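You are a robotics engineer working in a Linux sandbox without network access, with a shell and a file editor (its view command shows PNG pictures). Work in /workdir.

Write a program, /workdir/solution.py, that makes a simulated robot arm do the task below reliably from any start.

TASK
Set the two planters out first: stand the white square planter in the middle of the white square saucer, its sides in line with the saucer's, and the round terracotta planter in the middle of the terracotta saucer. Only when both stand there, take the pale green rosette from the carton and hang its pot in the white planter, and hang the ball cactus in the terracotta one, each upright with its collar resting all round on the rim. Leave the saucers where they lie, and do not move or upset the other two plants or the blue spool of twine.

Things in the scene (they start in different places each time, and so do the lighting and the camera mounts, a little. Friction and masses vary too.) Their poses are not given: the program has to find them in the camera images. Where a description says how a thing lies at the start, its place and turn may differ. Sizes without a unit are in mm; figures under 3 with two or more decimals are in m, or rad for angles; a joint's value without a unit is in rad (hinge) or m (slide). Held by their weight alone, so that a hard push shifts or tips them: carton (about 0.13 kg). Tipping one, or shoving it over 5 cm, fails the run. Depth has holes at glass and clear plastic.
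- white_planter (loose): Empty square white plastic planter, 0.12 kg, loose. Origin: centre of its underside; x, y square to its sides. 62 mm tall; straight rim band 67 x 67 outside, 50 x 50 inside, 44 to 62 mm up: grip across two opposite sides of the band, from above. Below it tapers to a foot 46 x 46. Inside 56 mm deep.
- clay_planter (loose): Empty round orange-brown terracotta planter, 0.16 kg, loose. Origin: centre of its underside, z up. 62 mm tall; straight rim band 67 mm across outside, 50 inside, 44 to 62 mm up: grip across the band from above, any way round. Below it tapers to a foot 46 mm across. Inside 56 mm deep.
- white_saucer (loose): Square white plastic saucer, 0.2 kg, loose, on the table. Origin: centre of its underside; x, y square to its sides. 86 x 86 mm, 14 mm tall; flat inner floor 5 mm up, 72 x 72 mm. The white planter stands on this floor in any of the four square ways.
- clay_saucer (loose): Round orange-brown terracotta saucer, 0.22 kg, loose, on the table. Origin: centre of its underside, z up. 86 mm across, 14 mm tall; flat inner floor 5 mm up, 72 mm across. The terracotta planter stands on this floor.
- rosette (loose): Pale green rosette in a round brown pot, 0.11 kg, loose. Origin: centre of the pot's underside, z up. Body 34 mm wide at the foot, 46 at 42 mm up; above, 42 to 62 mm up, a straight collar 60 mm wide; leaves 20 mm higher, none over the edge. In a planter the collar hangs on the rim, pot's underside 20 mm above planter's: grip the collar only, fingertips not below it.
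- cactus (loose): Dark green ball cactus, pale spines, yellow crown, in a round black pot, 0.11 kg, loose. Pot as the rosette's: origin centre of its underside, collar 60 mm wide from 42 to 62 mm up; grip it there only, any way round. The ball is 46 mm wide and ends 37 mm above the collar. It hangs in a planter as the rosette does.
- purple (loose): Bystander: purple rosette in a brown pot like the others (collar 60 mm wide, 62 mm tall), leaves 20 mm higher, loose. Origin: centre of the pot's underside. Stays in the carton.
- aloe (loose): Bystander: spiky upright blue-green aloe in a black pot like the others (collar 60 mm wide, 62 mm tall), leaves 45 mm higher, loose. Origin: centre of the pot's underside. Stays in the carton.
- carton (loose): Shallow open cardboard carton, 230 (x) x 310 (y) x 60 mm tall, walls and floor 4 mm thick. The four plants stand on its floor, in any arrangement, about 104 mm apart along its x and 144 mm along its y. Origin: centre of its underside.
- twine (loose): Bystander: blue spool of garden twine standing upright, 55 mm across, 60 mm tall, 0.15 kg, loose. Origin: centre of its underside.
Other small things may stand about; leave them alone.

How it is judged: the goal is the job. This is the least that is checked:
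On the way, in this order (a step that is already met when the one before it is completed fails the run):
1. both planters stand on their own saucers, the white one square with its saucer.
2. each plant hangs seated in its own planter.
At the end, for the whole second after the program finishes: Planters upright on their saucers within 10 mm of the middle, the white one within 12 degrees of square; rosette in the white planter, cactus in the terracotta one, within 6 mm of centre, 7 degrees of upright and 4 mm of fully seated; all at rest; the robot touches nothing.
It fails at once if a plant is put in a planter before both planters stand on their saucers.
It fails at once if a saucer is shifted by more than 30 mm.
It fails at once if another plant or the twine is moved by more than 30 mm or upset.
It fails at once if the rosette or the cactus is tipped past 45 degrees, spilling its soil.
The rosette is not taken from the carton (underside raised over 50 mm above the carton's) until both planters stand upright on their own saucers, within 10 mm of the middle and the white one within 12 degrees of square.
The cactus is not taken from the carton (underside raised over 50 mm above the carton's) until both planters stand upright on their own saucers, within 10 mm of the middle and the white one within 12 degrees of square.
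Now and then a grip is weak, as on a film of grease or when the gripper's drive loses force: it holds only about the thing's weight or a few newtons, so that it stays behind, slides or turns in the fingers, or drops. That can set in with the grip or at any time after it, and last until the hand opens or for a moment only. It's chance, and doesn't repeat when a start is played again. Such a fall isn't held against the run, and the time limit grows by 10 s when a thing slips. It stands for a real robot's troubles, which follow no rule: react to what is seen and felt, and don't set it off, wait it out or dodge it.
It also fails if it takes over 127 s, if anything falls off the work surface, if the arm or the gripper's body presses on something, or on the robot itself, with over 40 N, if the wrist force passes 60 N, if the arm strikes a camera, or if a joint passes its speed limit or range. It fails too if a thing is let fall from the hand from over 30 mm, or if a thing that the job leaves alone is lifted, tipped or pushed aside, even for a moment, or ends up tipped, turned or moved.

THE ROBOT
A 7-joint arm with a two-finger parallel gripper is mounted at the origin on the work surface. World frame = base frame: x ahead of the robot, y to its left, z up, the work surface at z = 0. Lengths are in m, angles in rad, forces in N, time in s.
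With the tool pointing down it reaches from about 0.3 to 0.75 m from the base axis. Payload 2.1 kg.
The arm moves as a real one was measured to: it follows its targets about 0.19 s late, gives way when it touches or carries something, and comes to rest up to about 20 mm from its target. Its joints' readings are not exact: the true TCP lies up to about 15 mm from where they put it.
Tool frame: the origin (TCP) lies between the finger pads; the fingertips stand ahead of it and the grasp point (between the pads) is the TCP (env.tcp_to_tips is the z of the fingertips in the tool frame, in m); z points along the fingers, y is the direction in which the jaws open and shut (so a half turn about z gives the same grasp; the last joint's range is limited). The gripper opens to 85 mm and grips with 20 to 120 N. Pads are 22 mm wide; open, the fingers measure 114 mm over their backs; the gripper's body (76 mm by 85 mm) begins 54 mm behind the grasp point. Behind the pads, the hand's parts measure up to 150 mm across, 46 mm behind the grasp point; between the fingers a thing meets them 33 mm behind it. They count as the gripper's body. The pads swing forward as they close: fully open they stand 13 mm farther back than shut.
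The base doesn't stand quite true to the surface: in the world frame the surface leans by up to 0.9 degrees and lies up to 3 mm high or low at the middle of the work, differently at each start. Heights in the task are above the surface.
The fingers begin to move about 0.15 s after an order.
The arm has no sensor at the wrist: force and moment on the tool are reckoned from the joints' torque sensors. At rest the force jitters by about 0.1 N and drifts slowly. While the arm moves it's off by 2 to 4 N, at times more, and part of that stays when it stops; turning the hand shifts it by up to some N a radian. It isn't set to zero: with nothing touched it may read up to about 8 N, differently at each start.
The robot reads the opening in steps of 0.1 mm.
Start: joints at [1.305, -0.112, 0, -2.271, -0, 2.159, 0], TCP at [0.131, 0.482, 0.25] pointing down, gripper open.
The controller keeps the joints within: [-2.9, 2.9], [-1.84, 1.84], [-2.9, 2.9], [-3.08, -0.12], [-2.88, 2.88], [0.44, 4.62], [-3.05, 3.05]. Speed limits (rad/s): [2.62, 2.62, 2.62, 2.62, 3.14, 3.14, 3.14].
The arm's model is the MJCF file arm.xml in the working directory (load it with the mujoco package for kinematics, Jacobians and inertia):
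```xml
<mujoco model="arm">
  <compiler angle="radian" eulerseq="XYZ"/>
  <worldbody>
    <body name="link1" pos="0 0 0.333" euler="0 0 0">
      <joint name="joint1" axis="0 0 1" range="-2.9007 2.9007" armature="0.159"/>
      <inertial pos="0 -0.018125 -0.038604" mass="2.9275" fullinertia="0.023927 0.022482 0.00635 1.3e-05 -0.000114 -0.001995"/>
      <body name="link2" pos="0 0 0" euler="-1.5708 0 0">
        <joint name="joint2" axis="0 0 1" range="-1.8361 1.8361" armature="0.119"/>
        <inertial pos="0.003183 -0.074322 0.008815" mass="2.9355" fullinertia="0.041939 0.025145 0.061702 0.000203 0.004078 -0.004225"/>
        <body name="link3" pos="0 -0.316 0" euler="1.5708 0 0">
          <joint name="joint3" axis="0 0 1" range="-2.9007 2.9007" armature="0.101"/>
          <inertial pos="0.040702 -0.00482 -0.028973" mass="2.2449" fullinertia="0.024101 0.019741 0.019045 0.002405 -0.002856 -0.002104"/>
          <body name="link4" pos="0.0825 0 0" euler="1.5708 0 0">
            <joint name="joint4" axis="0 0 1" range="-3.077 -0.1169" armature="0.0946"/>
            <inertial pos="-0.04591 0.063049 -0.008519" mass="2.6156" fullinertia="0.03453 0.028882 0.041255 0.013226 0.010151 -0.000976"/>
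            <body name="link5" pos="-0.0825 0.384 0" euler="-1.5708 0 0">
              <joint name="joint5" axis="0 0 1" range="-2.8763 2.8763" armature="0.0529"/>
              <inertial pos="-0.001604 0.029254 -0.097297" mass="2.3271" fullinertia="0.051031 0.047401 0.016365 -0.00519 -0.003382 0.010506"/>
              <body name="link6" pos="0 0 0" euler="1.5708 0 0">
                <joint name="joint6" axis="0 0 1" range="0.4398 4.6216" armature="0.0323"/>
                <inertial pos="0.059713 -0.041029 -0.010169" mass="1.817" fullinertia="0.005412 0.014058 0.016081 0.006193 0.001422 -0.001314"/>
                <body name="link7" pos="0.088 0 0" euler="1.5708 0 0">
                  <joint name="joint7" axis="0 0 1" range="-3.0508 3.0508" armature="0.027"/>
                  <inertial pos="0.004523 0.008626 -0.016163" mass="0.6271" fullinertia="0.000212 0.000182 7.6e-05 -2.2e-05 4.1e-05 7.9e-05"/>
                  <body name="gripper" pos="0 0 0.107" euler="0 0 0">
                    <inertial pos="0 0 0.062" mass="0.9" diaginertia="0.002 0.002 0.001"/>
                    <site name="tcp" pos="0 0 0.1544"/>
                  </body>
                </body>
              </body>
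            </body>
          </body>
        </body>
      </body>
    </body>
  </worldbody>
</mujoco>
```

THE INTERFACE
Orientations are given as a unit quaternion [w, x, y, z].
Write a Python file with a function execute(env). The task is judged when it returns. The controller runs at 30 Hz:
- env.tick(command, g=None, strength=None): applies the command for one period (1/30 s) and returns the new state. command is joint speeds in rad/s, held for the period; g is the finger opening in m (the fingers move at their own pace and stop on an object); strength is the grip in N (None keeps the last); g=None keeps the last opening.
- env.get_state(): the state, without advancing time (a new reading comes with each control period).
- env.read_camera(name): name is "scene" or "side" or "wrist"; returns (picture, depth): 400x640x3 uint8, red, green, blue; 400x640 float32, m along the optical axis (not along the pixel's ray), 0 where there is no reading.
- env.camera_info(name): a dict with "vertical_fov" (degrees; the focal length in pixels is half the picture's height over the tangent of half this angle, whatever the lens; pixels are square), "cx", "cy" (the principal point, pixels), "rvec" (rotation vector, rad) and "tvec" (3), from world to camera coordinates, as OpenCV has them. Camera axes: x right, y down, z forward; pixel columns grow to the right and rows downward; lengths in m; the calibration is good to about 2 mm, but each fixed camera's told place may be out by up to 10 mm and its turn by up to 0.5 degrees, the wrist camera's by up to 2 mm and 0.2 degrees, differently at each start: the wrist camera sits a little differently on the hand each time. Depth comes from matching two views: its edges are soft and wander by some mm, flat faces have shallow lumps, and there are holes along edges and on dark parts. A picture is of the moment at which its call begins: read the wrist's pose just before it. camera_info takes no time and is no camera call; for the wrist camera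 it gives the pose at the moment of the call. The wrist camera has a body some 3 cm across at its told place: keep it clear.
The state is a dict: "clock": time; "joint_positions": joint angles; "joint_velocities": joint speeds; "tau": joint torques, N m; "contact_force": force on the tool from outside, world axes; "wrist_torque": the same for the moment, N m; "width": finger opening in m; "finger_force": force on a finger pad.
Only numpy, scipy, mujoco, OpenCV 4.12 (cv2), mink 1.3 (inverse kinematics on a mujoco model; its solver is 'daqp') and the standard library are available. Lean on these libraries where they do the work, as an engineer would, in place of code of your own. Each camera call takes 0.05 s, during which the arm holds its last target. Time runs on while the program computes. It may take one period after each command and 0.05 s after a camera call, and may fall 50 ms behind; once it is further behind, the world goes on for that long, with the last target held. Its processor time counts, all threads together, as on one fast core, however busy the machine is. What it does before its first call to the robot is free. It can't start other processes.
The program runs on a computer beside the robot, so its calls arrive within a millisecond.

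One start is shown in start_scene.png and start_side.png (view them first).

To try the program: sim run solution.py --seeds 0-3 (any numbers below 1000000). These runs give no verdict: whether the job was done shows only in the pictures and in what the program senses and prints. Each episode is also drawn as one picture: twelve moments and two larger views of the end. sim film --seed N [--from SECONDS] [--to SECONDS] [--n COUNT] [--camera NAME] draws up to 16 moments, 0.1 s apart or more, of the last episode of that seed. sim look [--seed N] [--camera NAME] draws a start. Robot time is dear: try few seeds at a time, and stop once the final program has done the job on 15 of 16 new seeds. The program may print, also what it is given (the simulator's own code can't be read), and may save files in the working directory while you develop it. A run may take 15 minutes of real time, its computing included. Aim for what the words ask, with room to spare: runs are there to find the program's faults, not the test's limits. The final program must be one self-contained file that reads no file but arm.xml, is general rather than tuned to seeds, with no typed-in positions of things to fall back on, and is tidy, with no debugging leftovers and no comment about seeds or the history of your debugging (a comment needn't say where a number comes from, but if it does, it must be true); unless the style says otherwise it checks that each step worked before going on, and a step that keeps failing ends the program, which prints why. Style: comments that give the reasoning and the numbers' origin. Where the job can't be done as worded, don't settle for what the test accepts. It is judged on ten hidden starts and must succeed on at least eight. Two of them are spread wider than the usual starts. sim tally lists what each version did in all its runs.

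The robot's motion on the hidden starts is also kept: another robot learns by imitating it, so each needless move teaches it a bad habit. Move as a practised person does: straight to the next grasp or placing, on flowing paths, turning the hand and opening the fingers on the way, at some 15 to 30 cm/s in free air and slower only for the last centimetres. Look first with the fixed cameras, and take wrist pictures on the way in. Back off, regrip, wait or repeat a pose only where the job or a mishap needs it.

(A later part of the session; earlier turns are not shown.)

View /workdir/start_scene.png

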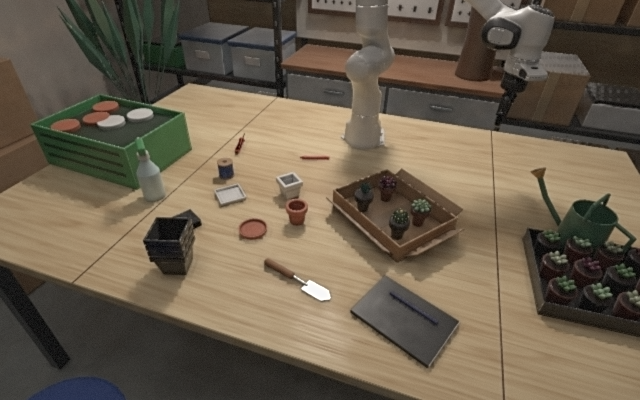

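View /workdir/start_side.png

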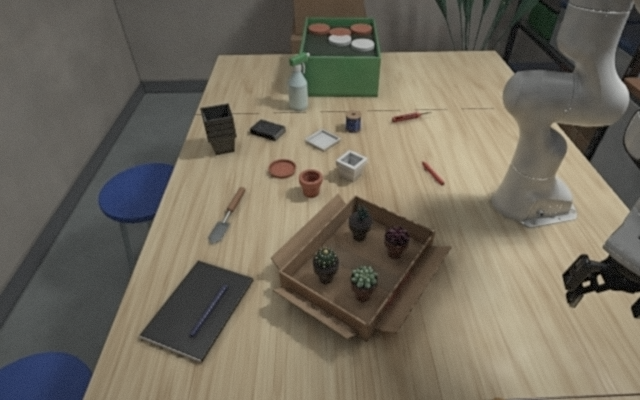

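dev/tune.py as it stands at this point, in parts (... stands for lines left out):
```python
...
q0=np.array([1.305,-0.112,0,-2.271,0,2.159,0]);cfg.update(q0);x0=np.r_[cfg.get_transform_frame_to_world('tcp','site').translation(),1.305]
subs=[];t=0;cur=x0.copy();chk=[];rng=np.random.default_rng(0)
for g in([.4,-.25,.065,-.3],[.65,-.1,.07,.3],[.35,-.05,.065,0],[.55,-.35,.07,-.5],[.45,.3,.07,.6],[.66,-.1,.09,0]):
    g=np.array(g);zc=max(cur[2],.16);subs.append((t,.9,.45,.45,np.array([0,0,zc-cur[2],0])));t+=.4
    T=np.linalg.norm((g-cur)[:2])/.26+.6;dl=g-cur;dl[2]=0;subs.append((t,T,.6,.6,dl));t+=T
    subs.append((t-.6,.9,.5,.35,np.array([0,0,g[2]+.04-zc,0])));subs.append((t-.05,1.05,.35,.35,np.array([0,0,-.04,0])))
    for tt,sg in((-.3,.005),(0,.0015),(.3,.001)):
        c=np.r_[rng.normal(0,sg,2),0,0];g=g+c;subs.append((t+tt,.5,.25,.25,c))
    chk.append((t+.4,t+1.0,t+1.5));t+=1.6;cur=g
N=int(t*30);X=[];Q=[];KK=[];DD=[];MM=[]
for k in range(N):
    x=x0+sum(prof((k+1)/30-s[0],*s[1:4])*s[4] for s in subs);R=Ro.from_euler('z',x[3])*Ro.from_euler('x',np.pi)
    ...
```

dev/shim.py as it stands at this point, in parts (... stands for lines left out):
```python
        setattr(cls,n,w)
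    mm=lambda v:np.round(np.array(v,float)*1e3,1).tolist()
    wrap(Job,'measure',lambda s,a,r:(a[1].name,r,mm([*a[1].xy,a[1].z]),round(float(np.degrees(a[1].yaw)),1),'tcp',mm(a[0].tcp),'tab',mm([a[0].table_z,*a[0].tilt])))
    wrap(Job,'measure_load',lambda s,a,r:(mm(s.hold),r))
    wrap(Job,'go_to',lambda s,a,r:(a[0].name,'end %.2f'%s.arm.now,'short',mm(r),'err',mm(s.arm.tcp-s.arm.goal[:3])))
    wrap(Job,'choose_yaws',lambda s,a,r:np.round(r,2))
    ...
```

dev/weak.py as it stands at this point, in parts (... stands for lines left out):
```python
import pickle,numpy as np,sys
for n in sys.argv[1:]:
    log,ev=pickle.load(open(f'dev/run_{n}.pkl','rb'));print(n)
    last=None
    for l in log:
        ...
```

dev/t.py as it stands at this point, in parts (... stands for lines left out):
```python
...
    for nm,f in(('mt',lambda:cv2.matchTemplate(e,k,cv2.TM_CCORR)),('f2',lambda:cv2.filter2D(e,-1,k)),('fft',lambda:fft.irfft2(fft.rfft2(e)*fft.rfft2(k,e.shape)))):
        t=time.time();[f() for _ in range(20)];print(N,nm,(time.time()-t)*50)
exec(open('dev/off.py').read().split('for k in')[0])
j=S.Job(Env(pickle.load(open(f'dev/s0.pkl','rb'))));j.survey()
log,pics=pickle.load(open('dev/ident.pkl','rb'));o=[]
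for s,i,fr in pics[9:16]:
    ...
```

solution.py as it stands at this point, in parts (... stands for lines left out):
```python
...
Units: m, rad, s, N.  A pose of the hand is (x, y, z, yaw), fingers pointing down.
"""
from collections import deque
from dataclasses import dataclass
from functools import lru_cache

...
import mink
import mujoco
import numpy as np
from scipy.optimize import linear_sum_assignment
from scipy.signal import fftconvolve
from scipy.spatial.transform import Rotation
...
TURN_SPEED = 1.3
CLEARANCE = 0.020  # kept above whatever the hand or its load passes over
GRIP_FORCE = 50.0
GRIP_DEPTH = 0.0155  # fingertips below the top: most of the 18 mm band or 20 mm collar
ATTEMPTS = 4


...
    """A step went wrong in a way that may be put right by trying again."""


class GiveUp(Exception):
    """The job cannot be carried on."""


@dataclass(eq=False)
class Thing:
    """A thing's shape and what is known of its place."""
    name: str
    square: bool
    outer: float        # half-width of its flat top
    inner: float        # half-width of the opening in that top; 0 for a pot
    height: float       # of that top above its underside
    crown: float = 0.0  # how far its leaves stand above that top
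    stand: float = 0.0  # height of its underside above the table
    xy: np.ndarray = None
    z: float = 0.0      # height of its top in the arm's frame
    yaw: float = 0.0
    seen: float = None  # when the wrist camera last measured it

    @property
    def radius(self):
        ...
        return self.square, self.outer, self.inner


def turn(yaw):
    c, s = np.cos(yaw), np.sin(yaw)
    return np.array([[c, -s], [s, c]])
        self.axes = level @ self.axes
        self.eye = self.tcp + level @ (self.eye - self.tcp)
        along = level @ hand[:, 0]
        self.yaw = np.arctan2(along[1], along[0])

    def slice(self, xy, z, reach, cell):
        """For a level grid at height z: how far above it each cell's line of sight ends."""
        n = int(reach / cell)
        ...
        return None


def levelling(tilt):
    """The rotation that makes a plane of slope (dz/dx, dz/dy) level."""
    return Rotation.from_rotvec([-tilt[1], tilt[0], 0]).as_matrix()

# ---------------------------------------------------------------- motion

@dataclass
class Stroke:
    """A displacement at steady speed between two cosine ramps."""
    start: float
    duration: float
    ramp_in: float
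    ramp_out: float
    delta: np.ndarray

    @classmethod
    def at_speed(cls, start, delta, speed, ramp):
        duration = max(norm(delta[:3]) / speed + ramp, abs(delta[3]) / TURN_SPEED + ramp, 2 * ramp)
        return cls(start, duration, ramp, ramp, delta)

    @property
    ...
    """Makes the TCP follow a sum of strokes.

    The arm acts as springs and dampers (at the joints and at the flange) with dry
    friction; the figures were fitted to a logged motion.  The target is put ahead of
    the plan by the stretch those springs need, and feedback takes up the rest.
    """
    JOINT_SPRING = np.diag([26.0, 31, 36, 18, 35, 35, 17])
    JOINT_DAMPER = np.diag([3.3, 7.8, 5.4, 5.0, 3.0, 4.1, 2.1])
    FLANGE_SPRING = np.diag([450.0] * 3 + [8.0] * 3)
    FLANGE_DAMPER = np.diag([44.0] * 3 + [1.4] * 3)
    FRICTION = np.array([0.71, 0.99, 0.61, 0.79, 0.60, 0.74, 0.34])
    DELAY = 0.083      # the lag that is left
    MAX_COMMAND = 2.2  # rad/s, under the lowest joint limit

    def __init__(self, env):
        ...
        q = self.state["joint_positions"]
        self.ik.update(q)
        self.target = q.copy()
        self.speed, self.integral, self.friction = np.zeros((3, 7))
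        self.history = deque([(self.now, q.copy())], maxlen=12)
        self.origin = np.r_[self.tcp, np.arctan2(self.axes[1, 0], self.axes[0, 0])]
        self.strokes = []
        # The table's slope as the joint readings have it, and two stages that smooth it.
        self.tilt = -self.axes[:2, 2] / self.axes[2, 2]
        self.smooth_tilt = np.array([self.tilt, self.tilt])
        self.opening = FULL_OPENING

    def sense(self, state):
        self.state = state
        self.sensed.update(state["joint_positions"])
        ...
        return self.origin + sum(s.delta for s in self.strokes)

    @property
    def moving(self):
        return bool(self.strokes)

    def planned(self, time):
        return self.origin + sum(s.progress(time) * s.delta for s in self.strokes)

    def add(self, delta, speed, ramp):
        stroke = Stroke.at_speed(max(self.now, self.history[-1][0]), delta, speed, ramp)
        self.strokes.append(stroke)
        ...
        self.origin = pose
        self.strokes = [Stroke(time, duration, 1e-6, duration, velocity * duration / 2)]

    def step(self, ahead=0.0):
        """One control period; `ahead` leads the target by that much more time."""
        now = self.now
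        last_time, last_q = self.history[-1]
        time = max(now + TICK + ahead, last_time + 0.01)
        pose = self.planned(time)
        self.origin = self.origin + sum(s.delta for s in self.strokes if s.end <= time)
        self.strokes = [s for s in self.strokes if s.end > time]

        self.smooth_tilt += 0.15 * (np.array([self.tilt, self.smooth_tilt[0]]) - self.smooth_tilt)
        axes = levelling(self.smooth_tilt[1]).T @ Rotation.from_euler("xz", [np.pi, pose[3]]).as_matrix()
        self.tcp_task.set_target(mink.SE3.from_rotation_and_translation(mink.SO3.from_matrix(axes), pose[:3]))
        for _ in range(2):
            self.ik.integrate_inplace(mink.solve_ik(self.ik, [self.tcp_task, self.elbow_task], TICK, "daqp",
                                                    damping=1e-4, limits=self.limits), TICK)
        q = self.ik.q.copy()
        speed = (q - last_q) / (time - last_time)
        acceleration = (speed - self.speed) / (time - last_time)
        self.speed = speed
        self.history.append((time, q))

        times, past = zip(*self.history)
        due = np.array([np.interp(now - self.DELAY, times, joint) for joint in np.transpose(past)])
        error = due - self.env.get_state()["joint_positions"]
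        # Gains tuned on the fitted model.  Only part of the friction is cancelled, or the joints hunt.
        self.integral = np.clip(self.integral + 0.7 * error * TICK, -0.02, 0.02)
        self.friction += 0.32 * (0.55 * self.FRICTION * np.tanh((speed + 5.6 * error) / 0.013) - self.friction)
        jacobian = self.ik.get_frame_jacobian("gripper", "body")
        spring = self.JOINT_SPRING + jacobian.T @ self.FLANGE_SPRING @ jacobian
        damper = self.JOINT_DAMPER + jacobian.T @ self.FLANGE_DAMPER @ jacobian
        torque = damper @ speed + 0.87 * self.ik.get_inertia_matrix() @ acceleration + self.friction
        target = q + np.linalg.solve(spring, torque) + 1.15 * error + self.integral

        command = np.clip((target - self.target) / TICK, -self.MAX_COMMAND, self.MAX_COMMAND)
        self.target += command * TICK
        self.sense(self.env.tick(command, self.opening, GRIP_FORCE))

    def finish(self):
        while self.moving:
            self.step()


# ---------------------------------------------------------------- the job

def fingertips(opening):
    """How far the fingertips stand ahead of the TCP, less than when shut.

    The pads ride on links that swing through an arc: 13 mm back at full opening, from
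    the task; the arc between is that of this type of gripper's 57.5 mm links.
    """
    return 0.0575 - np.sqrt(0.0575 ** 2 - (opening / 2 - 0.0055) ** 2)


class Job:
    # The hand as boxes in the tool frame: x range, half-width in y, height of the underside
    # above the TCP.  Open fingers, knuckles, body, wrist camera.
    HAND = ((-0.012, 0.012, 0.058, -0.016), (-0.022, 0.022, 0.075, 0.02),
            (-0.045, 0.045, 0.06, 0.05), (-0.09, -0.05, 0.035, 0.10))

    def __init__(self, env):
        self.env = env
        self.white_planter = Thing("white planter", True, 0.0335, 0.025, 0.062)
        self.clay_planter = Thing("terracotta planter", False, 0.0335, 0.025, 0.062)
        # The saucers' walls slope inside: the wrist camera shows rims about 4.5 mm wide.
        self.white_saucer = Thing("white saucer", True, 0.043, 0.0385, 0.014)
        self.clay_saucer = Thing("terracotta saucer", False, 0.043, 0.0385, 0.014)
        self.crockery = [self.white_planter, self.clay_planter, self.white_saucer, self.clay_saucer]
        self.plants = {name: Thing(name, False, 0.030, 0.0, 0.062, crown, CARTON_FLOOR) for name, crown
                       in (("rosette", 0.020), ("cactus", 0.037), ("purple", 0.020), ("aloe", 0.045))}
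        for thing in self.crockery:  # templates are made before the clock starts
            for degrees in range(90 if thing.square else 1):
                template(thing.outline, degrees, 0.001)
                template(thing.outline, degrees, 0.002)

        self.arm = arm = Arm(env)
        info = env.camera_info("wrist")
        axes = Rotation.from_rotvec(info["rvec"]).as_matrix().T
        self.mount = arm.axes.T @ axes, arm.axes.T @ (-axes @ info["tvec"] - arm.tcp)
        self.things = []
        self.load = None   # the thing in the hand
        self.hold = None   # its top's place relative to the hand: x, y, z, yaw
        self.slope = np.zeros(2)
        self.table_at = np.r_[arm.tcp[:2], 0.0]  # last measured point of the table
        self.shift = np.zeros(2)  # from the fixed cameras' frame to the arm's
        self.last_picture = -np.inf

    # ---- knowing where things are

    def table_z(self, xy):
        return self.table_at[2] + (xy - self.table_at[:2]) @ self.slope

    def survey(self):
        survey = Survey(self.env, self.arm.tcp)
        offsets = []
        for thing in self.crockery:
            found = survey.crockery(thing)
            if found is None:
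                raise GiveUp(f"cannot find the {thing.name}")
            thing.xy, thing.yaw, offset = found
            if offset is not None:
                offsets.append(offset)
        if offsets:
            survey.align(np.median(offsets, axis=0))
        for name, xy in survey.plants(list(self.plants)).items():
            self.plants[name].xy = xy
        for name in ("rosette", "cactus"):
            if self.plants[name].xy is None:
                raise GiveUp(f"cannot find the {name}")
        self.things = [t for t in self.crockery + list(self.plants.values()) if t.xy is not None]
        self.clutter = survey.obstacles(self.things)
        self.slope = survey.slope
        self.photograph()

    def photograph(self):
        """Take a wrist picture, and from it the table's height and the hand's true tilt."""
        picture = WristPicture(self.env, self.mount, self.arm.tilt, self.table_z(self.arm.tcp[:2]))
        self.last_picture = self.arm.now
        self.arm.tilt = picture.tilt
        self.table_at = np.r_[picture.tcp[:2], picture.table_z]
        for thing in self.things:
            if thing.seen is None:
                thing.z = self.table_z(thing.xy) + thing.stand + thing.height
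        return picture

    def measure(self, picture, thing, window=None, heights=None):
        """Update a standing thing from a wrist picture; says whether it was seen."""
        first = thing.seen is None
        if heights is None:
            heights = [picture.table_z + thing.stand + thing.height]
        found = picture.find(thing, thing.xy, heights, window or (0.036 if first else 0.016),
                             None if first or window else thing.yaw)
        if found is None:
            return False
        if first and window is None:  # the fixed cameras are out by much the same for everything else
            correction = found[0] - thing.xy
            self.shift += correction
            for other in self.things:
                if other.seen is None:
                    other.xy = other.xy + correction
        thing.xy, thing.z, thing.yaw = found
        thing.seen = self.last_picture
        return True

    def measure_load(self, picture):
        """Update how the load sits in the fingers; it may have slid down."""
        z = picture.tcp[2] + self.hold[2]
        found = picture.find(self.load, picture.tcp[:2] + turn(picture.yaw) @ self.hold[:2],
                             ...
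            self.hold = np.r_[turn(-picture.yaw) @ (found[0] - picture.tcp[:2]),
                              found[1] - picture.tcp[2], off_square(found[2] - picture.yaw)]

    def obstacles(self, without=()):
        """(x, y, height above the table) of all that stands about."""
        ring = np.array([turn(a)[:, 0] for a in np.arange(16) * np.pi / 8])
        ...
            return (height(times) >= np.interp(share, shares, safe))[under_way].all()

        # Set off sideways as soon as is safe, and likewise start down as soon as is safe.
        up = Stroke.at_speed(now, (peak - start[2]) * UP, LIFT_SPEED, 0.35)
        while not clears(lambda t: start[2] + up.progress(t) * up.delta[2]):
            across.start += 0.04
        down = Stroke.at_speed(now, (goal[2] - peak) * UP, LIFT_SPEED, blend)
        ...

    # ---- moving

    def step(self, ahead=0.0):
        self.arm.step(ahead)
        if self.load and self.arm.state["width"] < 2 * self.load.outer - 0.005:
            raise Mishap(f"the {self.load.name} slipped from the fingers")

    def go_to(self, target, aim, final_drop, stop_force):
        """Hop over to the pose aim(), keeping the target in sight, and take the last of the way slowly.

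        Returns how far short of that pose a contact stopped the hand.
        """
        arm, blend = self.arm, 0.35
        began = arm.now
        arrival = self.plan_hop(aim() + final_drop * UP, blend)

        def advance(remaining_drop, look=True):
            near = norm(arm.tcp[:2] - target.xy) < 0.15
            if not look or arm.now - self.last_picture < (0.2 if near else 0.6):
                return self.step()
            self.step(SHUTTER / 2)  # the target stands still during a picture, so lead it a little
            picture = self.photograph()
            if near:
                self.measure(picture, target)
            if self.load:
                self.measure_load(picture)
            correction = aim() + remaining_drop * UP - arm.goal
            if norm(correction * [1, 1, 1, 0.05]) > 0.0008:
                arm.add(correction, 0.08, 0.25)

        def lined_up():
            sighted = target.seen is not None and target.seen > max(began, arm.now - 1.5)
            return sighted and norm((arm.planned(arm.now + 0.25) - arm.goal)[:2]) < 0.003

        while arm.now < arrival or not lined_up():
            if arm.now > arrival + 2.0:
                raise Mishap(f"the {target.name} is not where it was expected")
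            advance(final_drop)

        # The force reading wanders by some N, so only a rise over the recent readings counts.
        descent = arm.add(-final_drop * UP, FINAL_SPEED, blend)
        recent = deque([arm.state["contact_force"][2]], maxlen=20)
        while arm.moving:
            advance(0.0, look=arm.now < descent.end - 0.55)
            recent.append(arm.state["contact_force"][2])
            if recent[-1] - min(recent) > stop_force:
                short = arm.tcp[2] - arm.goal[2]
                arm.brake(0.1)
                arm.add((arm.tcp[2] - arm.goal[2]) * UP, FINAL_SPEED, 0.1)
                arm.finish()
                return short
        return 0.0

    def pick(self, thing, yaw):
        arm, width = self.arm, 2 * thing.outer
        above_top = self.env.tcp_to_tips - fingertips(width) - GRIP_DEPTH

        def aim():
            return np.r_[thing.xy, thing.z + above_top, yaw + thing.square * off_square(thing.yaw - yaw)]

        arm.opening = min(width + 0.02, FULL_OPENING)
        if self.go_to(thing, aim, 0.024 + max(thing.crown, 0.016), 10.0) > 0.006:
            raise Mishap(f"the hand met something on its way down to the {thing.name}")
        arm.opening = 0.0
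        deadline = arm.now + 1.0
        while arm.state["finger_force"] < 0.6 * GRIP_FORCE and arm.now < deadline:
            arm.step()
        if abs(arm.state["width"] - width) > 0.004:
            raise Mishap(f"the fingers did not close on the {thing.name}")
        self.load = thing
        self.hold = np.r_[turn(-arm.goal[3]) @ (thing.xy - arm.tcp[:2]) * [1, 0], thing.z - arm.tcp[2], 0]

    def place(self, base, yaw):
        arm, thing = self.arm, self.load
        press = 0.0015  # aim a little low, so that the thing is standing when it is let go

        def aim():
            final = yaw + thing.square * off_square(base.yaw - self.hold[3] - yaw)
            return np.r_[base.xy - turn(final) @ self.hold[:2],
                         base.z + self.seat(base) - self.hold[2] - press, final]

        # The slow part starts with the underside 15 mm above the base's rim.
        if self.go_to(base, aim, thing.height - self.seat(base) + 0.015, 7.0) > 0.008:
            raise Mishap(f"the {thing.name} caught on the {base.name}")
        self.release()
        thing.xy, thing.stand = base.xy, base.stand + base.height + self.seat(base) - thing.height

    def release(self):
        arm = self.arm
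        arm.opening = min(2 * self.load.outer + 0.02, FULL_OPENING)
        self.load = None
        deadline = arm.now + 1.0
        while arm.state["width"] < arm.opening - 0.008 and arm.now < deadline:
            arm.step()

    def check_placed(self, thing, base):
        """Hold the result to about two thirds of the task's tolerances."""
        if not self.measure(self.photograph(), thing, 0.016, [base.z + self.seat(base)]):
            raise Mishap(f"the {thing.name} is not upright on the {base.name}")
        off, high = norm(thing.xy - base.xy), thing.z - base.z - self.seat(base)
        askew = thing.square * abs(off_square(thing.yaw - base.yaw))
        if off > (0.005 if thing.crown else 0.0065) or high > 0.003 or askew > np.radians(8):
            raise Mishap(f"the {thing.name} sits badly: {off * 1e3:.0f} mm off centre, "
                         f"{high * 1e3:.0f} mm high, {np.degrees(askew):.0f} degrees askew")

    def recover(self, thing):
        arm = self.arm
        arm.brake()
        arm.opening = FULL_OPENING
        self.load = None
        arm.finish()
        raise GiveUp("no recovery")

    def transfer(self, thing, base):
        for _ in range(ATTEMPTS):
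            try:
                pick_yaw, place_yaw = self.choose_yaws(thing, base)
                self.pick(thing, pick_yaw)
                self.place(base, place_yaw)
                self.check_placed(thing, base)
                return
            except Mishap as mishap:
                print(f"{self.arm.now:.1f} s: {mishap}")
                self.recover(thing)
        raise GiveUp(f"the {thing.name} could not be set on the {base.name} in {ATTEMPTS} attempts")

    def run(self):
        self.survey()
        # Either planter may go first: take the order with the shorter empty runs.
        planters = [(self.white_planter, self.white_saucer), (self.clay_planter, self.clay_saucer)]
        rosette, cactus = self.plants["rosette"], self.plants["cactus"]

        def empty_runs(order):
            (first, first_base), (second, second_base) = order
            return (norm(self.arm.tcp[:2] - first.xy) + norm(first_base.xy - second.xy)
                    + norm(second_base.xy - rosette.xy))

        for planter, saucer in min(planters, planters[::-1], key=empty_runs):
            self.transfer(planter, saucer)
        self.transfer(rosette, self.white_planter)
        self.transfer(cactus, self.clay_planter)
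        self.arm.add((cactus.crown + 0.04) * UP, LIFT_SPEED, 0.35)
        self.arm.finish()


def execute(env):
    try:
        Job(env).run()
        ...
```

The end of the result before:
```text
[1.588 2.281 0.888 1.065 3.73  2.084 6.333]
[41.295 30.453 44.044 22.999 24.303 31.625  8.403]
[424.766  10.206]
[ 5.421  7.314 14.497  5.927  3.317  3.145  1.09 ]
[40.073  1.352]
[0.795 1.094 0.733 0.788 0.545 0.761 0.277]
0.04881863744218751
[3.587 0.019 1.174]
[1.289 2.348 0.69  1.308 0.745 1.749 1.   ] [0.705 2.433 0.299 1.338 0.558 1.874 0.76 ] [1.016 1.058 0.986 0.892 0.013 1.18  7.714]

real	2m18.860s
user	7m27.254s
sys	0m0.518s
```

```bash
cd /workdir; python - <<'E'
s=open('dev/tune.py').read()
head=s[:s.index('N=int(t*30)')]
head=head.replace("subs.append((t,.9,.45,.45,","subs.append((t,.85,.4,.4,").replace("(t-.05,1.05,.35,.35","(t-.05,1.15,.35,.55").replace("+.6;dl","+.55;dl").replace("(t,T,.6,.6","(t,T,.55,.55").replace("t+.4,t+1.0,t+1.5","t+.2,t+1.0,t+1.5")
open('dev/tune2.py','w').write(head+'''
p0=np.load('dev/p2.npy');Tend=t
X=[];Q=[];KK=[];DD=[];MM=[];NOW=[];PT=[];PIC=[];now=0;k=0
while now<Tend:
    k+=1;pic=k%12==0;tp=now+1/30+.025*pic;NOW.append(now);PT.append(tp);PIC.append(pic);now+=1/30+.05*pic
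    x=x0+sum(prof(tp-s[0],*s[1:4])*s[4] for s in subs);R=Ro.from_euler('z',x[3])*Ro.from_euler('x',np.pi)
    ft.set_target(mink.SE3.from_rotation_and_translation(mink.SO3.from_matrix(R.as_matrix()),x[:3]))
    for _ in range(2): cfg.integrate_inplace(mink.solve_ik(cfg,[ft,pt],1/30,'daqp',damping=1e-6),1/30)
    X.append(x);Q.append(cfg.q.copy());d.qpos[:]=cfg.q;mujoco.mj_forward(m,d);J=np.zeros((6,7));mujoco.mj_jacBody(m,d,J[:3],J[3:],m.body('gripper').id)
    M=np.zeros((7,7));[mujoco.mj_mulM(m,d,M[i],np.eye(7)[i]) for i in range(7)]
    KK.append(np.linalg.inv(np.diag([41,30,44,23,24,32,8.4])+J.T@np.diag([425]*3+[10]*3)@J));DD.append(np.diag([5.4,7.3,8,5.9,3.3,3.1,1.1])+J.T@np.diag([40]*3+[1.35]*3)@J);MM.append(M)
X,Q,NOW,PT=map(np.array,(X,Q,NOW,PT));N=len(X);dt=np.diff(PT,prepend=0)[:,None];V=np.diff(Q,axis=0,prepend=[q0])/dt;A=np.diff(V,axis=0,prepend=[0*q0])/((dt+np.r_[dt[:1],dt[:-1]])/2)
F=np.array([.8,1.1,.73,.79,.55,.76,.28])
def run(z,p,show=False):
    dl,kp,ki,lam,eps,fr,al,km,kd,ca=z;P=Plant(p,q0);hist=[q0]*round(p[25]*300);cmd=q0.copy();I=np.zeros(7);ff=np.zeros(7);out=[];C=[];f=q0.copy();af=1-np.exp(-1/300/p[27]);P.m.dof_armature[:]*=p[28]
    Qd=np.stack([np.interp(NOW-dl,PT,Q[:,j]) for j in range(7)],1);Vd=np.stack([np.interp(NOW-dl+1/60,PT,V[:,j]) for j in range(7)],1);nz=np.random.default_rng(0).normal(0,.0012,(N,7))
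    for k in range(N):
        out.append(P.d.site_xpos[0].copy())
        e=Qd[k]-P.d.qpos;I=np.clip(I+ki*e/30,-.02,.02);ff+=al*(fr*F*np.tanh((V[k]+lam*e)/eps)-ff)
        new=Q[k]+KK[k]@(DD[k]@(V[k]+ca*A[k])+km*MM[k]@A[k]+ff)+kp*e+I+kd*(Vd[k]-P.d.qvel+nz[k])
        for i in range(25 if PIC[k] else 10):hist.append(cmd+(new-cmd)*min(i+1,10)/10);f+=af*(hist.pop(0)-f);P.step(f)
        C.append(new-cmd);cmd=new
    E=(np.array(out)-np.stack([np.interp(NOW-dl,PT,X[:,j]) for j in range(3)],1))*1e3
    fin=np.concatenate([E[(NOW>a)&(NOW<c)] for a,b,c in chk]);rough=np.sqrt((np.diff(np.array(C)*30,axis=0)**2).mean());ve=np.sqrt(((np.diff(E,axis=0)/np.diff(NOW)[:,None])**2).sum(1).mean())
    if show:print(np.sqrt((E**2).mean(0)),abs(E).max(0),np.sqrt((fin**2).mean(0)),abs(fin).max(0),rough,ve)
    return np.sqrt((fin**2).sum(1).mean())+.3*np.sqrt((E**2).sum(1).mean())+rough*8+ve*.12
p0[26]-=1.5
ps=[p0]
for s,dd in((.75,1.3),(1.25,.9)):
    p=p0*np.exp(rng.normal(0,.1,29));p[18:25]*=s;p[25]=p0[25]*dd;p[26]+=1.5*(s>1);ps.append(p)
def cost(z):return np.mean([run(z,p) for p in ps])
if __name__=='__main__':
    np.set_printoptions(precision=3,suppress=True)
    [run([.083,1.15,.7,5.6,.013,.55,.32,.87,0,0],p,1) for p in ps]
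    r=differential_evolution(cost,[(.05,.11),(0,1.5),(0,3),(0,8),(.008,.06),(.4,1.),(.25,1),(.5,1.2),(0,.15),(0,.04)],popsize=4,maxiter=20,workers=4,updating='deferred',polish=False,seed=1)
    print(r.x,r.fun);[run(r.x,p,1) for p in ps]
''')
E
time OMP_NUM_THREADS=1 python dev/tune2.py
```

```text
[1.07  1.202 1.595] [3.748 4.538 5.204] [0.558 0.835 0.959] [1.608 2.4   4.188] 0.09343636851957252 21.5625777045493
[1.083 1.198 1.933] [4.712 4.853 7.091] [0.598 0.577 1.056] [1.614 1.643 4.617] 0.09387076577587182 23.790940657461217
[1.852 1.605 2.226] [6.48  6.68  6.692] [0.806 0.849 1.542] [2.281 1.972 5.163] 0.09308114188982304 25.32134153863921
[0.073 0.818 0.456 4.778 0.009 0.844 0.548 1.073 0.086 0.006] 3.94592147467587
[0.523 0.572 0.89 ] [2.137 1.863 3.648] [0.339 0.447 0.556] [1.147 0.78  3.367] 0.10606517727053741 10.9295764108518
[0.935 0.656 1.086] [4.002 1.895 4.314] [0.526 0.367 0.715] [1.603 1.18  3.269] 0.1134735840620244 13.04711223332919
[1.569 1.211 1.903] [5.22  5.285 6.765] [0.557 0.521 1.009] [1.654 1.437 5.658] 0.10325786059492212 14.259519041715343

real	3m48.366s
user	12m54.877s
sys	0m0.360s
```

```bash
cd /workdir; cp solution.py dev/v1_solution.py; cat > dev/ed1.py <<'E'
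s=open('solution.py').read()
def rep(a,b):
    global s
    assert s.count(a)==1,(s.count(a),a);s=s.replace(a,b)
def between(a,b,new):
    global s
    i=s.index(a);j=s.index(b,i);s=s[:i]+new+s[j:]
# controller
between("    JOINT_SPRING =","    MAX_COMMAND",'''    JOINT_SPRING = np.diag([41.0, 30, 44, 23, 24, 32, 8.4])
    JOINT_DAMPER = np.diag([5.4, 7.3, 8.0, 5.9, 3.3, 3.1, 1.1])
    FLANGE_SPRING = np.diag([425.0] * 3 + [10.0] * 3)
    FLANGE_DAMPER = np.diag([40.0] * 3 + [1.35] * 3)
    FRICTION = np.array([0.80, 1.10, 0.73, 0.79, 0.55, 0.76, 0.28])
    DELAY = 0.073      # the lag that is left
''')
rep("the figures were fitted to a logged motion","the figures were fitted to logged motions")
rep("self.history = deque([(self.now, q.copy())], maxlen=12)","self.history = deque([(self.now, np.r_[q, self.speed])], maxlen=12)  # planned angles and speeds")
rep("last_time, last_q = self.history[-1]","last_time, last = self.history[-1]")
rep("speed = (q - last_q) /","speed = (q - last[:7]) /")
rep("(speed - self.speed) / (time - last_time)\n        self.speed = speed\n        self.history.append((time, q))","(speed - last[7:]) / (time - last_time)\n        self.history.append((time, np.r_[q, speed]))")
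rep("self.speed, self.integral, self.friction = np.zeros((3, 7))","self.integral, self.friction = np.zeros((2, 7))")
rep("np.r_[q, self.speed]","np.r_[q, np.zeros(7)]")
between("        due = np.array","        jacobian =",'''        due = interp1d(times, past, axis=0, bounds_error=False, fill_value=(past[0], past[-1]))
        state = self.env.get_state()
        error = due(now - self.DELAY)[:7] - state["joint_positions"]
        speed_error = due(now - self.DELAY + TICK / 2)[7:] - state["joint_velocities"]
        # Gains tuned on the fitted model.  Only part of the friction is cancelled, lest the joints hunt.
        self.integral = np.clip(self.integral + 0.5 * error * TICK, -0.02, 0.02)
        self.friction += 0.5 * (0.78 * self.FRICTION * np.tanh((speed + 4.8 * error) / 0.01) - self.friction)
''')
rep("+ 0.87 * self.ik","+ 1.07 * self.ik")
rep("+ 1.15 * error + self.integral","+ 0.8 * error + 0.085 * speed_error + self.integral")
rep("from scipy.optimize","from scipy.interpolate import interp1d\nfrom scipy.optimize")
rep('''        self.smooth_tilt = np.array([self.tilt, self.tilt])
        self.opening = FULL_OPENING
''','''        self.smooth_tilt = np.array([self.tilt, self.tilt])
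        self.lean = np.zeros(2)  # a deliberate slope of the hand, to suit a thing that is not upright
        self.opening, self.strength = FULL_OPENING, GRIP_FORCE
''')
rep("np.array([self.tilt, self.smooth_tilt[0]])","np.array([self.tilt + self.lean, self.smooth_tilt[0]])")
rep("self.opening, GRIP_FORCE))","self.opening, self.strength))")
between("    @property\n    def moving","    def planned",'''    @property
    def time_left(self):
        return max((s.end for s in self.strokes), default=0.0) - self.now

''')
rep("        while self.moving:\n            self.step()","        while self.strokes:\n            self.step()")
rep('''    def at_speed(cls, start, delta, speed, ramp):
        duration = max(norm(delta[:3]) / speed + ramp, abs(delta[3]) / TURN_SPEED + ramp, 2 * ramp)
        return cls(start, duration, ramp, ramp, delta)''','''    def at_speed(cls, start, delta, speed, ramp_in, ramp_out=None):
        ramp_out = ramp_out or ramp_in
        ramps = (ramp_in + ramp_out) / 2
        duration = ramps + max(norm(delta[:3]) / speed, abs(delta[3]) / TURN_SPEED, ramps)
        return cls(start, duration, ramp_in, ramp_out, delta)''')
rep('''speed, ramp):
        stroke = Stroke.at_speed(max(self.now, self.history[-1][0]), delta, speed, ramp)''','''speed, *ramps):
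        stroke = Stroke.at_speed(max(self.now, self.history[-1][0]), delta, speed, *ramps)''')
# tilt-aware matching
rep("        self.yaw = np.arctan2(along[1], along[0])\n","        self.yaw = np.arctan2(along[1], along[0])\n        self.lean = (level @ hand[:, 2])[:2]\n")
between("    def slice(","def levelling",'''    def slice(self, top, reach, cell):
        """A grid on the top's plane: its offsets, and how far above it each line of sight ends."""
        n = int(reach / cell)
        offsets = np.moveaxis(np.mgrid[-n:n + 1, -n:n + 1], 0, -1) * cell
        to_centre = np.r_[top.xy, top.z] - self.eye
        cam = to_centre @ self.axes + offsets @ (np.c_[np.eye(2), top.slope] @ self.axes)
        ahead = np.maximum(cam[..., 2], 0.01)
        pixels = (cam[..., :2] / ahead[..., None] * self.focal + self.centre).astype(np.float32)
        depth = cv2.remap(self.depth, pixels, None, cv2.INTER_NEAREST)
        eye_height = to_centre[:2] @ top.slope - to_centre[2]
        return offsets, np.where(depth > 0, eye_height * (1 - depth / ahead), np.inf)

    def match(self, thing, guess, window, cell, angles, tolerance):
        """The best place for the thing's top within the window about the guess, or None."""
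        offsets, rise = self.slice(guess, window + thing.radius + 0.012, cell)
        # Sight lines that end on the plane speak for the top, those that pass it speak
        # against; those stopped earlier (by fingers, leaves, the load) say nothing.
        on = abs(rise) < tolerance
        if on.sum() * cell ** 2 < 2e-4:
            return None
        evidence = on.astype(np.float32) - (rise < -tolerance)
        mid, n = len(rise) // 2, int(window / cell)
        scores = correlate(evidence, thing.outline, angles, cell)[:, mid - n:mid + n + 1, mid - n:mid + n + 1]
        k, i, j = np.unravel_index(scores.argmax(), scores.shape)
        shape = template(thing.outline, angles[k] % 90, cell)
        m = len(shape) // 2
        patch = np.s_[mid - n + i - m:mid - n + i + m + 1, mid - n + j - m:mid - n + j + m + 1]
        face = on[patch] & (shape > 0)
        visible = (abs(shape) * abs(evidence[patch])).sum()
        if face.sum() < 0.12 * (shape > 0).sum() or visible < 0.2:
            return None
        # A glimpse of one straight edge matches all along it: the peak must be compact.
        peak = np.argwhere(scores > scores.max() - 0.02 * visible)
        if peak[:, 1:].std(0).max() * cell > 0.002:
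            return None
        moved = (peak[:, 1:].mean(0) - n) * cell

        # Fit the face's plane, with little weight for readings on walls and leaves.
        # The two extra rows keep the slope as guessed where too little of the face shows.
        basis = np.c_[offsets[patch][face] - moved, np.ones(face.sum())]
        heights = rise[patch][face]
        plane = np.r_[0, 0, np.median(heights)]
        for scale in (0.003, 0.0015, 0.0008, 0.0008):
            weight = 1 / (1 + ((heights - basis @ plane) / scale) ** 2)
            plane = np.linalg.lstsq(np.r_[basis * weight[:, None], 0.003 * norm(weight) * np.eye(3)[:2]],
                                    np.r_[heights * weight, 0, 0], rcond=None)[0]
        return Top(guess.xy + moved, guess.z + moved @ guess.slope + plane[2], guess.slope + plane[:2],
                   np.radians(np.asarray(angles)[peak[:, 0]].mean()), scores.max() / visible)

    def find(self, thing, guess, window, may_lean=False):
        """Measure the thing's top, coarsely and then finely; None if it is not clearly there."""
        def angles(yaw, steps):
            if not thing.square:
                return [0]
            return range(0, 90, 6) if yaw is None else [round(np.degrees(yaw)) + a for a in steps]

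        top = self.match(thing, guess, window, 0.002, angles(guess.yaw, (-6, 0, 6)), 0.005)
        if top and may_lean and norm(top.slope - guess.slope) > 0.05:
            top = self.match(thing, top, 0.012, 0.002, angles(top.yaw, (-6, 0, 6)), 0.005)
        if top is None or top.quality < 0.45:
            return None
        if not may_lean:
            top.slope = guess.slope
        top = self.match(thing, top, 0.006, 0.001, angles(top.yaw, (-4, -2, 0, 2, 4)), 0.0025)
        return top if top and top.quality > 0.68 else None


''')
rep('''def turn(yaw):''','''@dataclass
class Top:
    """Where a thing's flat top is, or is guessed to be."""
    xy: np.ndarray
    z: float
    slope: np.ndarray
    yaw: float = None
    quality: float = 0.0  # how well the picture agrees, up to 1


def turn(yaw):''')
rep("    yaw: float = 0.0\n    seen","    yaw: float = 0.0\n    lean: np.ndarray = field(default_factory=lambda: np.zeros(2))  # slope of its top\n    seen")
rep("import dataclass","import dataclass, field")
between("    def measure(self","    def obstacles(self, without",'''    def measure(self, picture, thing):
        """Update a standing thing from a wrist picture, if it shows there."""
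        first = thing.seen is None
        guess = Top(thing.xy, picture.table_z + thing.stand + thing.height, thing.lean, None if first else thing.yaw)
        top = picture.find(thing, guess, 0.036 if first else 0.016)
        if top is None:
            return
        if first:  # the fixed cameras are out by much the same for everything else
            correction = top.xy - thing.xy
            self.shift += correction
            for other in self.things:
                if other.seen is None:
                    other.xy = other.xy + correction
        thing.xy, thing.z, thing.yaw, thing.seen = top.xy, top.z, top.yaw, self.last_picture

    def measure_load(self, picture):
        """Update how the load sits in the fingers: it may have slid down or swung."""
        load, hand = self.load, turn(picture.yaw)
        xy, z = picture.tcp[:2] + hand @ self.hold[:2], picture.tcp[2] + self.hold[2]
        for slid in (0.0, 0.008, 0.016):
            guess = Top(xy, z - slid, picture.lean + hand @ self.swing, picture.yaw + self.hold[3])
            top = picture.find(load, guess, 0.012, may_lean=True)
            if top:
                self.hold = np.r_[hand.T @ (top.xy - picture.tcp[:2]), top.z - picture.tcp[2],
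                                  off_square(top.yaw - picture.yaw)]
                self.swing = hand.T @ (top.slope - picture.lean) * [1, 0]  # the pads allow only this way
                return

    def search(self, thing, xy, window):
        """Look with the wrist camera for a thing that may stand at any height, leaning or not."""
        picture = self.photograph()
        others = self.obstacles([thing] + self.crockery)
        others = others[others[:, 2] > 0.055]
        tops = [picture.find(thing, Top(xy, picture.table_z + thing.height + stand, np.zeros(2)), window, True)
                for stand in np.arange(0.002, 0.07 if thing.crown else 0.02, 0.007)]
        # The other pots and the spool have tops much like a plant's.
        tops = [t for t in tops if t and norm(others[:, :2] - t.xy).min(initial=1) > 0.03]
        if not tops:
            return False
        top = max(tops, key=lambda t: t.quality)
        thing.xy, thing.z, thing.yaw, thing.seen = top.xy, top.z, top.yaw, self.last_picture
        thing.stand = top.z - picture.table_z - thing.height
        thing.lean = top.slope * (norm(top.slope) > UPRIGHT)
        return True

''')
rep("ATTEMPTS = 4","UPRIGHT = 0.07  # slope (4 degrees) under which a thing counts as upright\nATTEMPTS = 5")
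rep("        self.slope = np.zeros(2)\n        self.table_at","        self.swing = None  # and that top's slope\n        self.grip = None   # the opening at which it is held\n        self.slope = np.zeros(2)\n        self.table_at")
rep("LIFT_SPEED, 0.35)\n        while not","LIFT_SPEED, 0.4)\n        while not")
between("    def step(self, ahead=0.0):\n        self.arm.step","    def run(self)",'''    def step(self, ahead=0.0):
        """One control period, feeling whether the load is still held."""
        arm = self.arm
        arm.step(ahead)
        if self.load is None:
            return
        if arm.state["finger_force"] < GRIP_FORCE / 2:
            arm.strength = FIRM_GRIP
        if arm.state["width"] < self.grip - 0.004:
            raise Slip(f"the {self.load.name} slipped from the fingers")

    def go_to(self, target, aim, final_drop, stop_force):
        """Hop over to the pose aim(), keeping the target in sight, and take the last of the way slowly.

        Returns how far short of that pose a contact stopped the hand.
        """
        arm, blend = self.arm, 0.35
        began = arm.now
        arrival = self.plan_hop(aim() + final_drop * UP, blend)

        def advance(remaining_drop, look=True):
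            near = norm(arm.tcp[:2] - target.xy) < 0.15
            if not look or arm.now - self.last_picture < (0.2 if near else 0.6):
                return self.step()
            self.step(SHUTTER / 2)  # the target stands still during a picture, so lead it a little
            picture = self.photograph()
            if near:
                self.measure(picture, target)
            if self.load:
                self.measure_load(picture)
                if norm(self.swing) > UPRIGHT or arm.lean.any():  # lean the hand so that the load hangs true
                    arm.lean = -turn(arm.goal[3]) @ self.swing
            correction = aim() + remaining_drop * UP - arm.goal
            if norm(correction * [1, 1, 1, 0.05]) > 0.0008:
                arm.add(correction, 0.08, 0.25)

        def lined_up():
            sighted = target.seen is not None and target.seen > max(began, arm.now - 1.5)
            return sighted and norm((arm.planned(arm.now + 0.25) - arm.goal)[:2]) < 0.003

        while arm.now < arrival or not lined_up():
            if arm.now > arrival + 2.0:
                raise Mishap(f"the {target.name} is not where it was expected")
            advance(final_drop)

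        # The force reading wanders by some N, so only a rise over the recent readings counts.
        descent = arm.add(-final_drop * UP, FINAL_SPEED, blend, 0.6)
        recent = deque([arm.state["contact_force"][2]], maxlen=20)
        while arm.time_left > 0.1:  # the fingers take longer than that to answer their order
            advance(0.0, look=arm.now < descent.end - 0.65)
            recent.append(arm.state["contact_force"][2])
            short = arm.tcp[2] - arm.goal[2]
            if recent[-1] - min(recent) > stop_force and short > 0.003:
                arm.brake(0.1)
                arm.add((arm.tcp[2] - arm.goal[2]) * UP, FINAL_SPEED, 0.1)
                return short
        return 0.0

    def pick(self, thing, yaw):
        arm, width = self.arm, 2 * thing.outer
        above_top = self.env.tcp_to_tips - fingertips(width) - GRIP_DEPTH

        def aim():
            return np.r_[thing.xy, thing.z + above_top, yaw + thing.square * off_square(thing.yaw - yaw)]

        arm.opening, arm.strength, arm.lean = min(width + 0.02, FULL_OPENING), GRIP_FORCE, thing.lean
        if self.go_to(thing, aim, 0.024 + max(thing.crown, 0.016), 10.0) > 0.006:
            raise Mishap(f"the hand met something on its way down to the {thing.name}")

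        # Shut until the fingers have stopped on something; the pads give about 2 mm.
        arm.opening = 0.0
        deadline, opening = arm.now + 1.0, np.inf
        while arm.now < deadline and (arm.state["finger_force"] < 1 or opening - arm.state["width"] > 0.001):
            opening = arm.state["width"]
            arm.step()
        if abs(arm.state["width"] - (width - 0.0015)) > 0.0045:
            raise Mishap(f"the fingers did not close on the {thing.name}")
        self.load, self.grip, self.swing = thing, arm.state["width"], np.zeros(2)
        self.hold = np.r_[turn(-arm.goal[3]) @ (thing.xy - arm.tcp[:2]) * [1, 0], thing.z - arm.tcp[2], 0]
        arm.lean = thing.lean = np.zeros(2)

    def place(self, base, yaw):
        arm, thing = self.arm, self.load
        press = 0.001  # aim a little low, so that the thing is standing when it is let go

        def aim():
            final = yaw + thing.square * off_square(base.yaw - self.hold[3] - yaw)
            return np.r_[base.xy - turn(final) @ self.hold[:2],
                         base.z + self.seat(base) - self.hold[2] - press, final]

        # The slow part starts with the underside 15 mm above the base's rim.
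        if self.go_to(base, aim, thing.height - self.seat(base) + 0.015, 7.0) > 0.008:
            raise Mishap(f"the {thing.name} caught on the {base.name}")
        self.release(thing)

    def release(self, thing):
        arm = self.arm
        arm.opening, self.load = min(2 * thing.outer + 0.02, FULL_OPENING), None
        deadline = arm.now + 1.0
        while arm.state["width"] < arm.opening - 0.008 and arm.now < deadline:
            arm.step()

    def fault(self, thing, base):
        """What is wrong with how the thing sits, judged more strictly than the task does; None if nothing."""
        off, high = norm(thing.xy - base.xy), thing.z - base.z - self.seat(base)
        askew = thing.square * abs(off_square(thing.yaw - base.yaw))
        if off > (0.005 if thing.crown else 0.007) or abs(high) > 0.003 or askew > np.radians(8) or thing.lean.any():
            return (f"the {thing.name} is {off * 1e3:.0f} mm off centre, {high * 1e3:.0f} mm high, "
                    f"{np.degrees(askew):.0f} degrees askew and leans by {np.degrees(norm(thing.lean)):.0f}")
        return None

    def check_placed(self, thing, base):
        if not self.search(thing, base.xy, 0.02):
            raise Mishap(f"the {thing.name} is not upright on the {base.name}")

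    def recover(self, thing):
        arm = self.arm
        speed = (arm.planned(arm.now) - arm.planned(arm.now - 0.1))[:2] / 0.1
        where = arm.tcp[:2] + 0.1 * speed
        arm.brake(0.25)
        self.release(thing)
        arm.finish()
        if self.search(thing, where, 0.05):
            return
        arm.add(np.r_[where, self.table_z(where) + 0.2, arm.goal[3]] - arm.goal, LIFT_SPEED, 0.4)
        arm.finish()
        if not self.search(thing, where, 0.09):
            raise GiveUp("not found")

    def transfer(self, thing, base):
        for _ in range(ATTEMPTS):
            try:
                pick_yaw, place_yaw = self.choose_yaws(thing, base)
                self.pick(thing, pick_yaw)
                self.place(base, place_yaw)
                self.check_placed(thing, base)
            except Mishap as mishap:
                print(f"{self.arm.now:.1f} s: {mishap}")
                self.recover(thing)
            if base.seen is not None and self.fault(thing, base) is None:
                return
            print(self.fault(thing, base))
        raise GiveUp(f"the {thing.name} could not be set on the {base.name} in {ATTEMPTS} attempts")

''')
rep("class GiveUp",'''class Slip(Mishap):
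    """The load has slid out of the grip."""


class GiveUp''')
rep("GRIP_DEPTH =","FIRM_GRIP = 100.0\nGRIP_DEPTH =")
open('solution.py','w').write(s)
h=open('dev/shim.py').read()
h=h.replace("(mm(s.hold),r))","(mm(s.hold),np.degrees(s.swing).round(1)))\n    wrap(Job,'search',lambda s,a,r:(a[0].name,r,mm([*a[0].xy,a[0].z,a[0].stand]),np.degrees(a[0].lean).round(1)))")
open('dev/shim.py','w').write(h)
E
python dev/ed1.py && cat > dev/replay.py <<'E'
import sys,pickle,glob,time;sys.path.insert(0,'.')
import numpy as np,cv2, solution as S
np.set_printoptions(precision=1,suppress=True,linewidth=170)
def pics(n):
    return [(t,c,i,(cv2.imdecode(a,1),cv2.imdecode(b,-1).astype('f')/(2500 if c=='wrist' else 5000))) for f in sorted(glob.glob(f'dev/pic_{n}_*.pkl')) for t,c,i,a,b in pickle.load(open(f,'rb'))]
class Env:
    tcp_to_tips=.019
    def __init__(s,n):
        s.P=pics(n);s.d={c:(i,r) for t,c,i,r in s.P[:3]};s.log,s.ev=pickle.load(open(f'dev/run_{n}.pkl','rb'));s.s=pickle.load(open('dev/s0.pkl','rb'))['s']
    def get_state(s):return s.s
    def camera_info(s,n):return s.d[n][0]
    def read_camera(s,n):return s.d[n][1]
if __name__=='__main__':
    e=Env(sys.argv[1]);j=S.Job(e);j.survey();last=None
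    for t,c,i,r in e.P[3:]:
        l=[l for l in e.log if l[0]['clock']<=t+1e-3][-1];e.s=l[0];e.d[c]=(i,r);j.arm.sense(e.s);p=j.photograph()
        if l[6]:
            j.load=[x for x in j.things if x.name==l[6]][0]
            if l[6]!=last:j.hold=np.zeros(4);j.swing=np.zeros(2)
            h=j.hold;t0=time.time();j.measure_load(p);print('%.1f'%t,l[6],j.hold is not h,j.hold[:3]*1e3,np.degrees(j.swing),np.degrees(p.lean),'%.0fms'%((time.time()-t0)*1e3))
        elif last:
            j.load=None;th=[x for x in j.things if x.name==last][0];t0=time.time();S.UPRIGHT=0;print('  search',j.search(th,p.tcp[:2],.02),th.stand*1e3,np.degrees(th.lean),'%.0fms'%((time.time()-t0)*1e3))
        last=l[6]
E
OMP_NUM_THREADS=1 python dev/replay.py 002405;OMP_NUM_THREADS=1 python dev/replay.py 223195
```

```text
5.7 white planter True [0.1 1.  3.2] [ 0.1 -0. ] [ 0.2 -0. ] 22ms
6.0 white planter True [0.1 1.  3.2] [ 0.2 -0. ] [ 0.2 -0. ] 21ms
6.2 white planter True [0.1 1.  3.2] [ 0.1 -0. ] [0.1 0. ] 19ms
6.5 white planter True [0.1 1.  3.2] [ 0.1 -0. ] [-0.3  0.1] 22ms
6.8 white planter True [0.1 1.  3.2] [ 0.2 -0. ] [-0.4  0.1] 20ms
7.2 white planter True [0.1 1.  3.2] [ 0.1 -0. ] [-0.4 -0. ] 21ms
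  search True 5.037438366089969 [ 0.1 -0.1] 68ms
10.9 terracotta planter True [0.1 0.7 3. ] [0.2 0. ] [0.1 0. ] 9ms
11.2 terracotta planter True [0.1 0.7 3.1] [0.1 0. ] [0.1 0. ] 9ms
11.4 terracotta planter True [0.1 0.7 3.1] [0. 0.] [-0.  0.] 8ms
11.8 terracotta planter True [0.1 0.7 3.1] [0.1 0. ] [-0.4 -0.1] 9ms
12.1 terracotta planter True [0.1 0.7 3.1] [0.1 0. ] [-0.3 -0.2] 8ms
  search True 5.083134264444025 [ 0.1 -0.1] 23ms
16.7 rosette True [-0.7  0.1  1.2] [0.4 0. ] [ 0.1 -0.5] 10ms
17.4 rosette True [-1.1 -0.2  1.2] [0.4 0. ] [0.8 0.4] 8ms
18.1 rosette True [-0.7  0.1 -4.7] [0.5 0. ] [-0.3 -1.3] 15ms
18.8 rosette True [-0.3  0.4 -4.7] [ 0.2 -0. ] [0.3 0.4] 6ms
19.2 rosette True [-0.5  0.5 -4.6] [0.3 0. ] [0.4 0.8] 7ms
19.5 rosette True [-0.9  0.2 -4.5] [0.4 0. ] [0.3 0.8] 9ms
19.8 rosette True [-0.6  0.8 -4.6] [0.3 0. ] [0.3 0.8] 8ms
20.1 rosette True [-0.7  0.1 -4.7] [0.3 0. ] [0.2 0.5] 8ms
20.4 rosette True [-0.3  0.4 -4.7] [0.1 0. ] [0.1 0.3] 8ms
  search True 25.699465832243472 [ 0.  -0.3] 51ms
26.1 cactus True [0.5 0.4 0.7] [ 0.7 -0. ] [-0.  0.] 8ms
26.8 cactus True [0.5 0.1 0.7] [ 0.9 -0. ] [-0.4  0.5] 9ms
27.3 cactus True [0.5 0.1 0.7] [ 0.7 -0. ] [ 0.4 -1.3] 9ms
27.6 cactus True [0.  0.  0.7] [ 0.5 -0. ] [0.5 0.2] 8ms
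27.9 cactus True [0.5 0.1 0.6] [ 0.4 -0. ] [0.4 0.8] 9ms
28.3 cactus True [0.6 0.3 0.7] [0.7 0. ] [0.  0.7] 9ms
28.6 cactus True [0.2 0.2 0.7] [ 0.8 -0. ] [0.1 0.3] 8ms
  search True 25.89703025317999 [0.2 0.6] 62ms
5.2 terracotta planter True [0.6 0.8 2.9] [-0. -0.] [0.2 0. ] 9ms
5.9 terracotta planter True [1.7 0.7 2.8] [-0.4 -0. ] [ 0.3 -0. ] 9ms
6.2 terracotta planter True [1.7 0.7 2.8] [-0.6 -0. ] [-0.1 -0. ] 7ms
6.5 terracotta planter True [1.7 0.7 2.8] [-0.4 -0. ] [0.1 0.1] 9ms
6.8 terracotta planter True [1.7 0.7 2.8] [-0.5 -0. ] [0.2 0.1] 8ms
  search True 4.94937821985994 [0.1 0. ] 22ms
10.9 white planter True [1.9 0.7 4. ] [ 0. -0.] [ 0.1 -0. ] 13ms
11.6 white planter True [1.9 0.7 4. ] [ 0. -0.] [-0.3  0.1] 12ms
12.3 white planter True [1.9 0.7 4. ] [ 0. -0.] [-0.7 -0.3] 13ms
12.8 white planter True [ 2.3  0.5 -0.2] [-1.2 -0. ] [-0.6 -0.4] 13ms
13.1 white planter True [ 2.3  0.5 -0.2] [-1.3 -0. ] [-0.5 -0.5] 20ms
13.3 white planter True [ 2.3  0.5 -0.1] [-1.3 -0. ] [-0.1 -0.4] 22ms
13.7 white planter True [ 2.3  0.5 -0.2] [-1.3 -0. ] [-0.3 -0.5] 23ms
  search True 4.945189125485999 [-0.1  0. ] 72ms
17.9 rosette True [0.5 0.1 0. ] [ 0.6 -0. ] [0.1 0.1] 10ms
18.6 rosette True [1.  0.3 0.1] [ 0.9 -0. ] [0.9 0.2] 9ms
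19.2 rosette True [ 0.4 -0.2  0.1] [ 1. -0.] [-0.5 -0.6] 9ms
19.5 rosette True [1.  0.3 0. ] [ 0.9 -0. ] [-0.5  0.3] 9ms
19.8 rosette True [0.5 0.1 0.1] [ 0.9 -0. ] [-0.1  0.5] 9ms
20.1 rosette True [1.  0.3 0. ] [ 0.8 -0. ] [-0.1  0.5] 9ms
20.4 rosette True [ 1.   0.3 -0. ] [ 0.5 -0. ] [-0.   0.3] 10ms
  search True 25.712014589886575 [0.5 0.8] 58ms
25.8 cactus True [-1.2  0.2  1. ] [0.7 0. ] [ 0.1 -0.2] 8ms
26.5 cactus True [-1.2  0.2  1. ] [1.1 0. ] [0.5 0.7] 4ms
27.2 cactus True [-1.7  0.   1.1] [0.9 0. ] [-0.3 -1. ] 3ms
28.0 cactus True [-1.2  0.2  1.2] [1.4 0. ] [0.1 0.1] 7ms
28.6 cactus True [-1.2  0.2  1.2] [1.1 0. ] [0.3 0.5] 9ms
29.0 cactus True [-1.1  0.   1.2] [1.4 0. ] [0.5 0.5] 10ms
29.4 cactus True [-1.3 -0.1  1.2] [ 1.2 -0. ] [0.4 0.5] 9ms
29.6 cactus True [-1.5  0.   1.2] [1.3 0. ] [0.4 0.4] 9ms
29.9 cactus True [-1.5  0.   1.2] [ 1.1 -0. ] [0.4 0.4] 10ms
30.3 cactus True [-1.   0.2  1.1] [ 1.1 -0. ] [0.1 0.3] 10ms
  search True 25.825275266622928 [0.7 1. ] 54ms
```

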